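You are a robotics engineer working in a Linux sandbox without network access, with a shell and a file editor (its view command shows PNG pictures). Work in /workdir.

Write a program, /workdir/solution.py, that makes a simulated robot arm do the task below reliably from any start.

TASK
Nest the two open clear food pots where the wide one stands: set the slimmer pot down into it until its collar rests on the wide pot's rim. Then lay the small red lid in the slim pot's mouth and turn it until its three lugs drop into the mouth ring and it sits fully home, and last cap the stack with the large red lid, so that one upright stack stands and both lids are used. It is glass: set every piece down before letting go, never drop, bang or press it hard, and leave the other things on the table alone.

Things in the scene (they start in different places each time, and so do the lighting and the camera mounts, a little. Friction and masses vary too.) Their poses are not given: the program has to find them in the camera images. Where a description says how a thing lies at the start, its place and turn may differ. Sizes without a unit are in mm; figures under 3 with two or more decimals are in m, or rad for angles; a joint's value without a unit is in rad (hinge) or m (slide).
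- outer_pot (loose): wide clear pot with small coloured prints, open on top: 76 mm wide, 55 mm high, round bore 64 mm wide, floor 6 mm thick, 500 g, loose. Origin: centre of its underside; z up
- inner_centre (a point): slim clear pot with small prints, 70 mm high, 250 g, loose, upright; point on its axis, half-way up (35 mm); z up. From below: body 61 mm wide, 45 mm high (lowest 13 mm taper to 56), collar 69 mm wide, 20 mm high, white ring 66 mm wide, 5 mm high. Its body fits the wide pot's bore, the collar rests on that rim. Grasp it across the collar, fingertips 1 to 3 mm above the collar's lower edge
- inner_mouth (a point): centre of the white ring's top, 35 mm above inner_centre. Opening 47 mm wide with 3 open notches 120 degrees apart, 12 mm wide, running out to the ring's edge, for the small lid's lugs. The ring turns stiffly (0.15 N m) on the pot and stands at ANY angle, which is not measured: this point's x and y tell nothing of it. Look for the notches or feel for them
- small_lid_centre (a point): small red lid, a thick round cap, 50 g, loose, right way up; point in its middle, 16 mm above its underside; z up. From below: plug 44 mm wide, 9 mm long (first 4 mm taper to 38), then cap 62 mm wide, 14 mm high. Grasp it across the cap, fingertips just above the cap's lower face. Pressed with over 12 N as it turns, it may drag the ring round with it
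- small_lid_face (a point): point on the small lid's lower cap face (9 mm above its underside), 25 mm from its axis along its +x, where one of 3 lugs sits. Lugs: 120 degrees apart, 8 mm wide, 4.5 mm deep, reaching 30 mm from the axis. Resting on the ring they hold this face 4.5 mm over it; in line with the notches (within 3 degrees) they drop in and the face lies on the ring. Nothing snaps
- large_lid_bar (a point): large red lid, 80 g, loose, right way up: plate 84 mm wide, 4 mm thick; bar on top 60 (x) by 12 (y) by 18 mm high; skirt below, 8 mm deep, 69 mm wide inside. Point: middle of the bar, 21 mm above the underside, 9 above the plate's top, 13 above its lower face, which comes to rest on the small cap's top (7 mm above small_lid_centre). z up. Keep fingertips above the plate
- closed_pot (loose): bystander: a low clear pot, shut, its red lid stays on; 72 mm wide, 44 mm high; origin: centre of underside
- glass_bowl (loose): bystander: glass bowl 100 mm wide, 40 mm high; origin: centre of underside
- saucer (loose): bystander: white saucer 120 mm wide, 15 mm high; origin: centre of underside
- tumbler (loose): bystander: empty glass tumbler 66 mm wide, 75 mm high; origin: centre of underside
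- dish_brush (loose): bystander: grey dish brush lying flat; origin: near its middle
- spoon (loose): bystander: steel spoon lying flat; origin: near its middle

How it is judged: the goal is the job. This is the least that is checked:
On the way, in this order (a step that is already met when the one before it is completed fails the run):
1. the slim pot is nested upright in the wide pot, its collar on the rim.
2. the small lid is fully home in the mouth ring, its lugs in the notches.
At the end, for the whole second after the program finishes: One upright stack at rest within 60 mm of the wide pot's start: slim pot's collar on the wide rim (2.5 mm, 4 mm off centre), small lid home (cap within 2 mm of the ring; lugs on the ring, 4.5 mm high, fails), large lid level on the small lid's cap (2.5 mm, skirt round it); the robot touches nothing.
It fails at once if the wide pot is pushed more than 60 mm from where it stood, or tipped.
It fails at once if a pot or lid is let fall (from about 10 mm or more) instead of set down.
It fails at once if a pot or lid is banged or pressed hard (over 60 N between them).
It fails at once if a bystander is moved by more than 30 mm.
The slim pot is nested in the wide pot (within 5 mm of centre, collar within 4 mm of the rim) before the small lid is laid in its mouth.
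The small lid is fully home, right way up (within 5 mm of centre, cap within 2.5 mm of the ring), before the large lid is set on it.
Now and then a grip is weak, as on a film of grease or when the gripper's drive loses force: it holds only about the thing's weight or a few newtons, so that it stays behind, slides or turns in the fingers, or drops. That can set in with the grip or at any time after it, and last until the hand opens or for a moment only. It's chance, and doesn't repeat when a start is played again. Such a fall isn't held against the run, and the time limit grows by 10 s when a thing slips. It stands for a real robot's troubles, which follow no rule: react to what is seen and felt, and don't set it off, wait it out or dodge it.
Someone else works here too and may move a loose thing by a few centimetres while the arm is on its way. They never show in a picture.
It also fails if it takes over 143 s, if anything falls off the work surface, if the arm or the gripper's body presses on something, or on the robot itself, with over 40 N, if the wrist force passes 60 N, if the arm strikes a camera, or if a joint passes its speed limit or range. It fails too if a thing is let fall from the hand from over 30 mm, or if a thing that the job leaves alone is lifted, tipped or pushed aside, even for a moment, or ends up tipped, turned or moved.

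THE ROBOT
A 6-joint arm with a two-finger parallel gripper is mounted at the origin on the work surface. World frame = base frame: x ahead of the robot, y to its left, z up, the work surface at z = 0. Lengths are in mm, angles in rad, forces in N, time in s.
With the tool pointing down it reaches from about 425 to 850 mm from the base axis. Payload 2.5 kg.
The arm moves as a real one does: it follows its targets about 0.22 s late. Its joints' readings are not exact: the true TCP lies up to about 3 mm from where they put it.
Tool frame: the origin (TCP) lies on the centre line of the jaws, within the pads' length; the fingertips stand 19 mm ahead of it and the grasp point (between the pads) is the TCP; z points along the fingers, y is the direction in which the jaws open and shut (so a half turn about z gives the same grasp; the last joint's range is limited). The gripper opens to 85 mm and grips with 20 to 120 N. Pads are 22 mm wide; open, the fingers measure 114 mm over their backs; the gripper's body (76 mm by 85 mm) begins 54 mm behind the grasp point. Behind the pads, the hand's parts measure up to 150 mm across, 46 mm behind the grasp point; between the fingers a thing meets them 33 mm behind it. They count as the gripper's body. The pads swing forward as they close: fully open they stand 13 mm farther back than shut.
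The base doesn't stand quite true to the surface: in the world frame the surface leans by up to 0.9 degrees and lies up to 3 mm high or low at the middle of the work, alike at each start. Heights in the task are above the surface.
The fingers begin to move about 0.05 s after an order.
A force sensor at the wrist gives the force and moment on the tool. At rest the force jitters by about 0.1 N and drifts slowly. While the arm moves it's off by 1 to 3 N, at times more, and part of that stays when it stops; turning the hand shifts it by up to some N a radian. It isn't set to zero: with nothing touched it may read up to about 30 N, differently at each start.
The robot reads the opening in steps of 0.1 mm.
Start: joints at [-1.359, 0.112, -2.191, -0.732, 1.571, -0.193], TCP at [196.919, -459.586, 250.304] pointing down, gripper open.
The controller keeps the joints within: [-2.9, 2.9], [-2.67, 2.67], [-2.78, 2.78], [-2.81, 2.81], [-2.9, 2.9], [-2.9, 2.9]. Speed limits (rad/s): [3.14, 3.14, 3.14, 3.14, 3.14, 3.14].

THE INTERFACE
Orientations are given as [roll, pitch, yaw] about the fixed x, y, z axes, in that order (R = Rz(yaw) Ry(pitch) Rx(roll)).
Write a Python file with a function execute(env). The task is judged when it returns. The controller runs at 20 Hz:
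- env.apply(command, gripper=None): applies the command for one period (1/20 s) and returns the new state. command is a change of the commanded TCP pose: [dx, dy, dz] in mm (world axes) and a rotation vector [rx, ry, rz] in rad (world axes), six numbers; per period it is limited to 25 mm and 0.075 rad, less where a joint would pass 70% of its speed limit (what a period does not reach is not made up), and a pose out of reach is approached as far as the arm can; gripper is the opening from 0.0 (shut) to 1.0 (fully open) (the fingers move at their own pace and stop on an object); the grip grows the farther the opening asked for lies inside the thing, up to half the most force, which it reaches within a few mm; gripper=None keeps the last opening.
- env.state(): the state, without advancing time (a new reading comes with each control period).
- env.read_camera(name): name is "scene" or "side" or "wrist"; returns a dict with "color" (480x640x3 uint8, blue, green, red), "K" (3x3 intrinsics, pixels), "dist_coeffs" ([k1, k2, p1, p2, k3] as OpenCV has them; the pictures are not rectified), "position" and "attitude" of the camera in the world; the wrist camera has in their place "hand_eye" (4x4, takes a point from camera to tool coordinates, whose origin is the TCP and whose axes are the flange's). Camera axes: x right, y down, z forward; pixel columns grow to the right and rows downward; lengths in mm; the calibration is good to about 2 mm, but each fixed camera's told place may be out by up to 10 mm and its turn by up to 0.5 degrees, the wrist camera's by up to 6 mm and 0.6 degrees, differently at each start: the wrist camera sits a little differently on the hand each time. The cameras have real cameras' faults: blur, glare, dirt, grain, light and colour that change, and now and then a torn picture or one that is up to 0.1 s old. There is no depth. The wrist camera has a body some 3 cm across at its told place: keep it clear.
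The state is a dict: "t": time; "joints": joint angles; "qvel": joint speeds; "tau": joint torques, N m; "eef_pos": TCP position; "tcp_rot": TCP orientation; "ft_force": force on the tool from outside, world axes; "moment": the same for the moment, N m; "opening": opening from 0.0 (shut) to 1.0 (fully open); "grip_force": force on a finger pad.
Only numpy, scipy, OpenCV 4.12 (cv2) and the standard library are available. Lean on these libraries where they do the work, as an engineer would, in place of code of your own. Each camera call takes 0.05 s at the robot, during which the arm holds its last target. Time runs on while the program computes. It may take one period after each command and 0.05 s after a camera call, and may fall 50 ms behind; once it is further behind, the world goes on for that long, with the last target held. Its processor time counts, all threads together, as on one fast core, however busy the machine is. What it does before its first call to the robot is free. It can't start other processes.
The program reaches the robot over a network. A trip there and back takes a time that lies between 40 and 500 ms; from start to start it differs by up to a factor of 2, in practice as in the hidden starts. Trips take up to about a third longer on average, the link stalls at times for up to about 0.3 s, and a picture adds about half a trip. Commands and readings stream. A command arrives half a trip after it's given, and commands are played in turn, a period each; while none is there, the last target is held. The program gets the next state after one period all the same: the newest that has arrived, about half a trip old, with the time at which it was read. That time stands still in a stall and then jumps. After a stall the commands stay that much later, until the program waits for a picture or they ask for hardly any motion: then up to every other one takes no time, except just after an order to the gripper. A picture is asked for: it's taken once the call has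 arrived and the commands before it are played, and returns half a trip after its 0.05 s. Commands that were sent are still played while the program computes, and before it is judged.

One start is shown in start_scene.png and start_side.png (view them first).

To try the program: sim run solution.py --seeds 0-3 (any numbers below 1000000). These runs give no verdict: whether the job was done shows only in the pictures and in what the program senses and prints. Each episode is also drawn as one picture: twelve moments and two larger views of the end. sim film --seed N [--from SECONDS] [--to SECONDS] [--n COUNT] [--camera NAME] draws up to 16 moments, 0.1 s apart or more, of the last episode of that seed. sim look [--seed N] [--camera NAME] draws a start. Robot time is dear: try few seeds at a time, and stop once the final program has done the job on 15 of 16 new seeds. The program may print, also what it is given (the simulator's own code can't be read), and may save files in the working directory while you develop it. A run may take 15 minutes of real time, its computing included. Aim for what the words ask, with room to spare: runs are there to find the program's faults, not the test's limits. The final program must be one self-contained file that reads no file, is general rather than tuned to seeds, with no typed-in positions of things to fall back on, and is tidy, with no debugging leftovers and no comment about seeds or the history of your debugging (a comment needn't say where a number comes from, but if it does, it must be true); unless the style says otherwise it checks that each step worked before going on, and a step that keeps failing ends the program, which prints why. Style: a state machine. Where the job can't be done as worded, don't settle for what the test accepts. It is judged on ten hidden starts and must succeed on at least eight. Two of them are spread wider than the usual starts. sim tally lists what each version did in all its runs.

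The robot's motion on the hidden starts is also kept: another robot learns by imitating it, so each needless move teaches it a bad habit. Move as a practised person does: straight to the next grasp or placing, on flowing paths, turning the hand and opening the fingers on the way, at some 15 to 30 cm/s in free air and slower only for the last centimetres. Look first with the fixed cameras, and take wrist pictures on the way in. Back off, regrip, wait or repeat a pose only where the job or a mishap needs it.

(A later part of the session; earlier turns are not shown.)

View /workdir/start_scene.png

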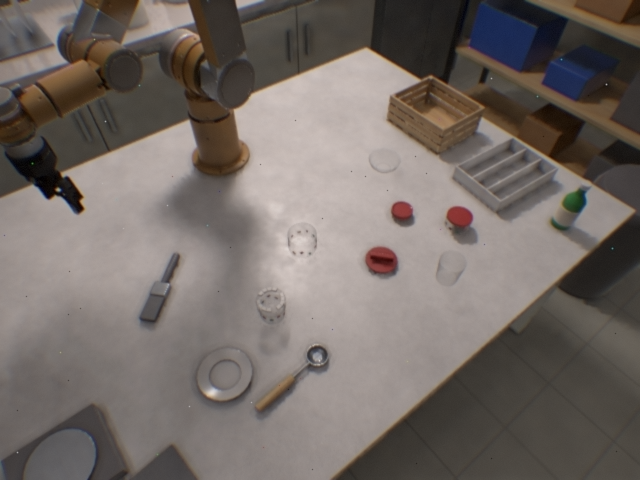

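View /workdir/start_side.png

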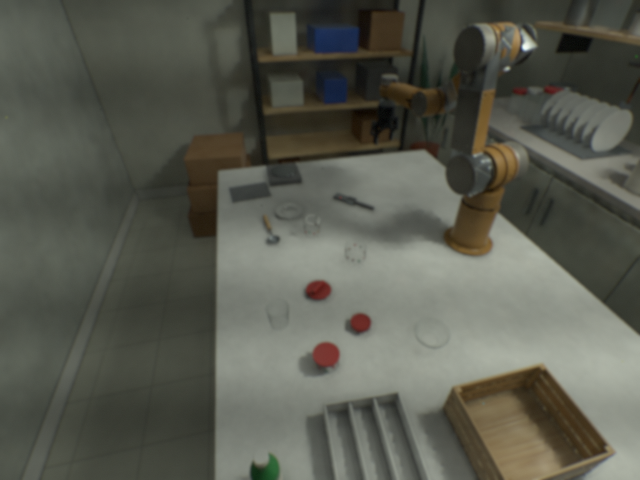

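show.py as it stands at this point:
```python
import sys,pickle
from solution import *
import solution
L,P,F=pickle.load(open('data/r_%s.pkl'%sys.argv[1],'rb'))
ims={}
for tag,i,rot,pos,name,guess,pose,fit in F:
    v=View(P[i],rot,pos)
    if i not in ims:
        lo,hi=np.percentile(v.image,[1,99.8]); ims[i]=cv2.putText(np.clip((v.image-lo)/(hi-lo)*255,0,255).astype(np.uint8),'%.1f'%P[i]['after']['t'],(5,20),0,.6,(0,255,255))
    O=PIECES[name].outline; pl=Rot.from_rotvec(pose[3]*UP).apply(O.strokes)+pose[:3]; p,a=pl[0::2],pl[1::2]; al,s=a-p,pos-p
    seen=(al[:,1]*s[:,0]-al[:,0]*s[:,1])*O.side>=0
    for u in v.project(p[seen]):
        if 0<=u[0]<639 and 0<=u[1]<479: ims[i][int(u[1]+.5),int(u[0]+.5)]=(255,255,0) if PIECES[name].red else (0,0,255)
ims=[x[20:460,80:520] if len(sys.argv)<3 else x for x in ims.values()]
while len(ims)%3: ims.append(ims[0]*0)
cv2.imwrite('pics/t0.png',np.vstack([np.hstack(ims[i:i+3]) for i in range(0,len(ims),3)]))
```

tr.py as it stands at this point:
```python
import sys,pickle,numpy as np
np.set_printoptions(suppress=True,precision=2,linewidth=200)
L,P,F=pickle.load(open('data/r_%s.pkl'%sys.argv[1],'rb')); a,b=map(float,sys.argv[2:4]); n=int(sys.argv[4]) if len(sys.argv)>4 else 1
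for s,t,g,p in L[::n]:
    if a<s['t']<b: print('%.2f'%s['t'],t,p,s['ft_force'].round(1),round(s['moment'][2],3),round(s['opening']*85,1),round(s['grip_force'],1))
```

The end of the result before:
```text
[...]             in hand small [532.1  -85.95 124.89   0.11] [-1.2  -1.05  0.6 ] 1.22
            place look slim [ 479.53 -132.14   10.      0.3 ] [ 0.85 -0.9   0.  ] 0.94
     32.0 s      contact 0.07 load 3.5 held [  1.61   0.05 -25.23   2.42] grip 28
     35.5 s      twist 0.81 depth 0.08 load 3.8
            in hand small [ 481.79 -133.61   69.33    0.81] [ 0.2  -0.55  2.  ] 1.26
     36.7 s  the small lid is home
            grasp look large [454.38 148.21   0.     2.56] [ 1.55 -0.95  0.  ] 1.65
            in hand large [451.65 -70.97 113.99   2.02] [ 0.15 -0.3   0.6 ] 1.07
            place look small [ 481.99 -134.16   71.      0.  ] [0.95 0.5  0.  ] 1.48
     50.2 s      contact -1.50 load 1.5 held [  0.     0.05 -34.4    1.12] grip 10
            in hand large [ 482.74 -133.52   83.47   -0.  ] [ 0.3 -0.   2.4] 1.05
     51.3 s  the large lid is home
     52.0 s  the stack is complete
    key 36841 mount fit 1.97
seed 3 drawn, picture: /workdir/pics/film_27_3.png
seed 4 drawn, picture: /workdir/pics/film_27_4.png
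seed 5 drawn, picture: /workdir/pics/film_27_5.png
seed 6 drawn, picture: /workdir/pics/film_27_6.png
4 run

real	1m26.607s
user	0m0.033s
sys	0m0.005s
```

```bash
cd /workdir; python3 show.py 36841; python3 tr.py 36841 46.5 51.5 2; echo; python3 tr.py 49983 10.5 16 2
```

View /workdir/pics/t0.png

```text
46.57 [ 482.89 -133.68  131.42   -1.12] [456.02 -79.69 147.37  -1.12] [-6.3 14.4  1. ] -0.455 11.7 9.1
46.69 [ 482.89 -133.68  128.6    -1.12] [459.76 -87.34 146.19  -1.12] [-6.2 15.2  0.7] -0.455 11.7 9.1
46.78 [ 482.89 -133.68  126.35   -1.12] [464.49 -96.55 145.09  -1.12] [-5.9 13.8  0.5] -0.448 11.7 9.1
46.88 [ 482.89 -133.68  124.59   -1.12] [ 470.3  -108.16  143.52   -1.12] [-4.9 13.7 -0. ] -0.458 11.7 9.1
46.98 [ 482.89 -133.68  123.03   -1.12] [ 475.59 -118.83  141.64   -1.12] [-5.2 13.2  0.9] -0.439 11.7 9.1
47.08 [ 482.89 -133.68  121.77   -1.12] [ 479.04 -125.97  139.54   -1.12] [-5.1 14.3  1.4] -0.444 11.7 9.1
47.17 [ 482.89 -133.68  121.09   -1.12] [ 480.42 -129.74  136.38   -1.12] [-6.  14.   0.3] -0.456 11.7 9.1
47.27 [ 482.89 -133.68  120.91   -1.12] [ 481.63 -131.81  133.67   -1.12] [-5.5 13.9  0.6] -0.456 11.7 9.1
47.39 [ 482.89 -133.68  120.9    -1.12] [ 482.27 -132.75  130.73   -1.12] [-5.9 14.5  0.8] -0.443 11.7 9.1
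47.48 [ 482.89 -133.68  120.9    -1.12] [ 482.6  -133.19  127.92   -1.12] [-5.8 14.7  0.6] -0.455 11.7 9.1
47.58 [ 482.89 -133.68  120.9    -1.12] [ 482.85 -133.42  126.33   -1.12] [-5.9 14.4  1. ] -0.447 11.7 9.1
47.68 [ 482.89 -133.68  120.9    -1.12] [ 483.12 -133.65  124.59   -1.12] [-5.5 14.   0.9] -0.43 11.7 9.1
47.78 [ 482.89 -133.68  120.9    -1.12] [ 483.3  -133.8   123.24   -1.12] [-5.2 14.3  0.5] -0.448 11.7 9.1
47.88 [ 482.89 -133.68  120.9    -1.12] [ 483.41 -133.9   122.28   -1.12] [-5.5 14.3  1. ] -0.448 11.7 9.1
47.93 [ 482.89 -133.68  120.76   -1.12] [ 483.25 -133.83  121.59   -1.12] [-5.5 14.1  1. ] -0.429 11.7 9.1
47.93 [ 482.89 -133.68  120.74   -1.12] [ 483.25 -133.83  121.59   -1.12] [-5.5 14.1  1. ] -0.429 11.7 9.1
48.15 [ 482.89 -133.68  120.72   -1.12] [ 483.25 -133.83  121.59   -1.12] [-5.6 14.3  1.3] -0.444 11.7 9.1
48.27 [ 482.89 -133.68  120.18   -1.12] [ 483.01 -133.73  121.07   -1.12] [-5.7 14.2  1.2] -0.445 11.7 9.1
48.38 [ 482.89 -133.68  120.08   -1.12] [ 482.96 -133.7   120.99   -1.12] [-5.8 14.6  1.2] -0.454 11.7 9.1
48.48 [ 482.89 -133.68  120.02   -1.12] [ 482.93 -133.69  120.95   -1.12] [-5.6 14.5  1.1] -0.463 11.7 9.1
48.58 [ 482.89 -133.68  119.98   -1.12] [ 482.91 -133.69  120.93   -1.12] [-5.7 14.7  1.1] -0.447 11.7 9.1
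48.61 [ 482.89 -133.68  119.95   -1.12] [ 482.91 -133.69  120.92   -1.12] [-5.7 14.8  1. ] -0.462 11.7 9.1
48.70 [ 482.89 -133.68  119.9    -1.12] [ 482.92 -133.69  120.89   -1.12] [-5.8 14.6  1.2] -0.463 11.7 9.1
48.88 [ 482.89 -133.68  119.6    -1.12] [ 482.92 -133.69  120.61   -1.12] [-5.6 14.4  0.9] -0.449 11.7 9.1
48.98 [ 482.89 -133.68  119.3    -1.12] [ 482.89 -133.67  120.33   -1.12] [-6.1 14.7  2.1] -0.446 11.7 9.3
49.08 [ 482.89 -133.68  119.26   -1.12] [ 482.96 -133.72  120.31   -1.12] [-6.2 14.8  2.3] -0.458 11.7 9.3
49.14 [ 482.89 -133.68  119.19   -1.12] [ 482.98 -133.76  120.26   -1.12] [-6.4 14.7  2.4] -0.461 11.7 9.4
49.24 [ 482.89 -133.68  119.13   -1.12] [ 483.   -133.79  120.22   -1.12] [-6.3 14.3  2.4] -0.446 11.7 9.4
49.33 [ 482.89 -133.68  119.06   -1.12] [ 483.   -133.8   120.17   -1.12] [-6.1 14.5  2.5] -0.458 11.7 9.4
49.48 [ 482.89 -133.68  118.92   -1.12] [ 483.02 -133.82  120.05   -1.12] [-6.2 14.1  2.7] -0.446 11.7 9.5
49.51 [ 482.89 -133.68  118.77   -1.12] [ 483.02 -133.83  119.92   -1.12] [-6.  14.1  2.6] -0.461 11.7 9.5
49.61 [ 482.89 -133.68  118.55   -1.12] [ 482.99 -133.79  119.72   -1.12] [-5.8 13.9  2.5] -0.457 11.7 9.6
49.77 [ 482.89 -133.68  118.2    -1.12] [ 482.95 -133.73  119.39   -1.12] [-5.9 14.   2.5] -0.44 11.7 9.7
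49.87 [ 482.89 -133.68  118.1    -1.12] [ 482.94 -133.7   119.3    -1.12] [-5.6 14.3  2.5] -0.451 11.7 9.7
49.98 [ 482.89 -133.68  118.1    -1.12] [ 482.92 -133.69  119.19   -1.12] [-5.7 14.3  2.4] -0.451 11.7 9.7
50.08 [ 482.89 -133.68  118.1    -1.12] [ 482.93 -133.68  119.12   -1.12] [-5.7 14.4  2.5] -0.466 11.7 9.8
50.13 [ 482.89 -133.68  118.1    -1.12] [ 482.92 -133.67  118.99   -1.12] [-5.7 14.4  2.5] -0.463 11.7 9.8
50.23 [ 482.89 -133.68  118.1    -1.12] [ 482.91 -133.66  118.9    -1.12] [-5.7 14.4  2.4] -0.452 11.7 9.8
50.37 [ 482.89 -133.68  118.1    -1.12] [ 482.91 -133.66  118.65   -1.12] [-5.5 14.4  2.2] -0.45 11.7 9.9
50.47 [ 482.89 -133.68  118.1    -1.12] [ 482.91 -133.65  118.42   -1.12] [-5.6 14.6  2.6] -0.466 11.7 10.0
51.38 [ 482.89 -133.68  118.9    -1.12] [ 482.69 -133.54  117.87   -1.12] [-5.5 14.5  1.3] -0.465 36.0 0.0
51.48 [ 482.89 -133.68  123.54   -1.12] [ 482.68 -133.53  117.86   -1.12] [-5.4 14.9  1.3] -0.464 36.0 0.0

11.02 [494.8   32.32 134.13  -1.71] [494.81  33.18 134.22  -1.71] [-12.3  -0.4  -6.3] 0.139 67.6 37.7
11.15 [495.01  27.71 133.6   -1.71] [494.8   33.16 134.22  -1.71] [-12.4  -0.5  -6.3] 0.136 67.6 37.7
11.31 [495.47  17.43 132.43  -1.71] [494.79  33.15 134.22  -1.71] [-12.3  -0.5  -6.4] 0.135 67.6 37.7
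11.40 [496.1    3.34 130.83  -1.71] [494.78  33.14 134.22  -1.71] [-12.4  -0.4  -6.3] 0.132 67.6 37.7
11.47 [496.77 -11.47 129.13  -1.71] [494.78  33.14 134.22  -1.71] [-12.4  -0.4  -6.1] 0.147 67.6 37.7
11.57 [497.36 -24.75 127.27  -1.71] [494.77  33.13 134.22  -1.71] [-12.5  -0.5  -6.2] 0.137 67.6 37.7
11.71 [497.75 -33.47 124.96  -1.71] [494.79  32.89 134.23  -1.71] [-11.9  -0.   -6.3] 0.12 67.6 37.7
11.78 [497.9  -36.81 122.1   -1.71] [494.91  31.79 134.31  -1.71] [-12.2  -0.1  -6.4] 0.14 67.6 37.7
11.89 [497.92 -37.25 118.92  -1.71] [495.46  27.38 134.61  -1.71] [-13.3  -0.5  -5. ] 0.129 67.6 37.7
11.98 [497.92 -37.25 115.26  -1.71] [495.98  17.76 133.47  -1.71] [-11.6  -0.5  -5.5] 0.125 67.6 37.7
12.11 [497.92 -37.25 110.19  -1.71] [496.18   6.58 131.69  -1.71] [-12.3  -0.8  -6.5] 0.134 67.6 37.7
12.21 [497.92 -37.25 103.36  -1.71] [496.11  -9.95 128.78  -1.71] [-13.   -1.   -6.1] 0.138 67.6 37.7
12.31 [497.92 -37.25  95.53  -1.71] [497.05 -21.86 127.1   -1.71] [-13.   -1.3  -6.1] 0.143 67.6 37.7
12.42 [497.92 -37.25  87.64  -1.71] [497.58 -30.43 124.65  -1.71] [-12.6  -1.3  -6.4] 0.137 67.6 37.7
12.48 [497.92 -37.25  80.79  -1.71] [497.71 -33.32 122.82  -1.71] [-12.5  -0.9  -6.4] 0.122 67.6 37.7
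12.58 [497.92 -37.25  76.2   -1.71] [497.84 -35.45 119.79  -1.71] [-12.4  -0.6  -6.3] 0.126 67.6 37.7
12.68 [497.92 -37.25  73.73  -1.71] [498.16 -36.36 116.3   -1.71] [-12.   -0.2  -5.8] 0.137 67.6 37.7
12.77 [497.92 -37.25  72.1   -1.71] [498.4  -36.76 112.56  -1.71] [-12.1  -0.6  -5.8] 0.127 67.6 37.7
12.88 [497.92 -37.25  70.75  -1.71] [498.61 -37.07 106.46  -1.71] [-12.1  -0.4  -5.7] 0.131 67.6 37.7
12.93 [497.92 -37.25  69.97  -1.71] [498.6  -37.19 100.32  -1.71] [-12.7  -1.   -5.5] 0.132 67.6 37.7
13.03 [497.92 -37.25  69.73  -1.71] [498.42 -37.21  95.97  -1.71] [-12.5  -0.7  -5.9] 0.117 67.6 37.7
13.22 [497.92 -37.25  69.72  -1.71] [497.39 -37.04  83.73  -1.71] [-12.2  -0.4  -6.8] 0.134 67.6 37.7
13.32 [497.92 -37.25  69.72  -1.71] [497.62 -37.14  77.83  -1.71] [-12.6  -0.3  -5.7] 0.125 67.6 37.7
13.41 [497.92 -37.25  69.72  -1.71] [497.86 -37.2   75.    -1.71] [-12.5  -0.4  -6.3] 0.137 67.6 37.7
13.51 [497.92 -37.25  69.72  -1.71] [498.   -37.24  73.19  -1.71] [-12.5  -0.8  -6.3] 0.137 67.6 37.7
13.62 [497.92 -37.25  69.72  -1.71] [498.03 -37.25  71.58  -1.71] [-12.5  -0.5  -6.3] 0.129 67.6 37.7
13.70 [497.92 -37.25  69.72  -1.71] [498.02 -37.24  70.76  -1.71] [-12.5  -0.3  -6.2] 0.136 67.6 37.7
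13.79 [497.92 -37.25  69.41  -1.71] [498.02 -37.24  70.24  -1.71] [-12.3  -0.7  -6.3] 0.121 67.6 37.7
13.91 [497.92 -37.25  69.18  -1.71] [498.02 -37.24  70.03  -1.71] [-12.2  -0.7  -6.3] 0.14 67.6 37.7
14.02 [497.92 -37.25  69.03  -1.71] [498.01 -37.24  69.9   -1.71] [-12.1  -0.6  -6. ] 0.141 67.6 37.7
14.11 [497.92 -37.25  68.94  -1.71] [497.98 -37.23  69.83  -1.71] [-12.1  -0.6  -6.3] 0.13 67.6 37.7
14.20 [497.92 -37.25  68.88  -1.71] [497.97 -37.22  69.79  -1.71] [-12.3  -0.9  -6. ] 0.132 67.6 37.7
14.28 [497.92 -37.25  68.84  -1.71] [497.96 -37.22  69.77  -1.71] [-12.1  -0.7  -6.1] 0.128 67.6 37.7
14.39 [497.92 -37.25  68.7   -1.71] [497.95 -37.22  69.65  -1.71] [-12.4  -0.5  -6.2] 0.137 67.6 37.7
14.47 [497.92 -37.25  68.48  -1.71] [497.89 -37.2   69.45  -1.71] [-12.2  -0.7  -5.9] 0.125 67.6 37.7
14.57 [497.92 -37.25  68.31  -1.71] [497.86 -37.19  69.3   -1.71] [-12.3  -0.6  -5.7] 0.127 67.6 37.7
14.63 [497.92 -37.25  68.25  -1.71] [497.99 -37.23  69.26  -1.71] [-12.5  -0.4  -4.9] 0.131 67.6 37.8
14.82 [497.92 -37.25  68.2   -1.71] [498.09 -37.25  69.23  -1.71] [-13.3  -0.5  -3.2] 0.137 67.6 37.9
14.91 [497.92 -37.25  68.18  -1.71] [498.16 -37.27  69.21  -1.71] [-13.8  -0.4  -2.2] 0.122 67.6 38.0
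15.01 [497.92 -37.25  68.18  -1.71] [498.19 -37.28  69.2   -1.71] [-14.6  -0.3  -0.2] 0.154 67.6 38.2
15.10 [497.92 -37.25  68.18  -1.71] [498.25 -37.29  69.18  -1.71] [-15.4  -0.2   2.2] 0.146 67.6 38.4
```

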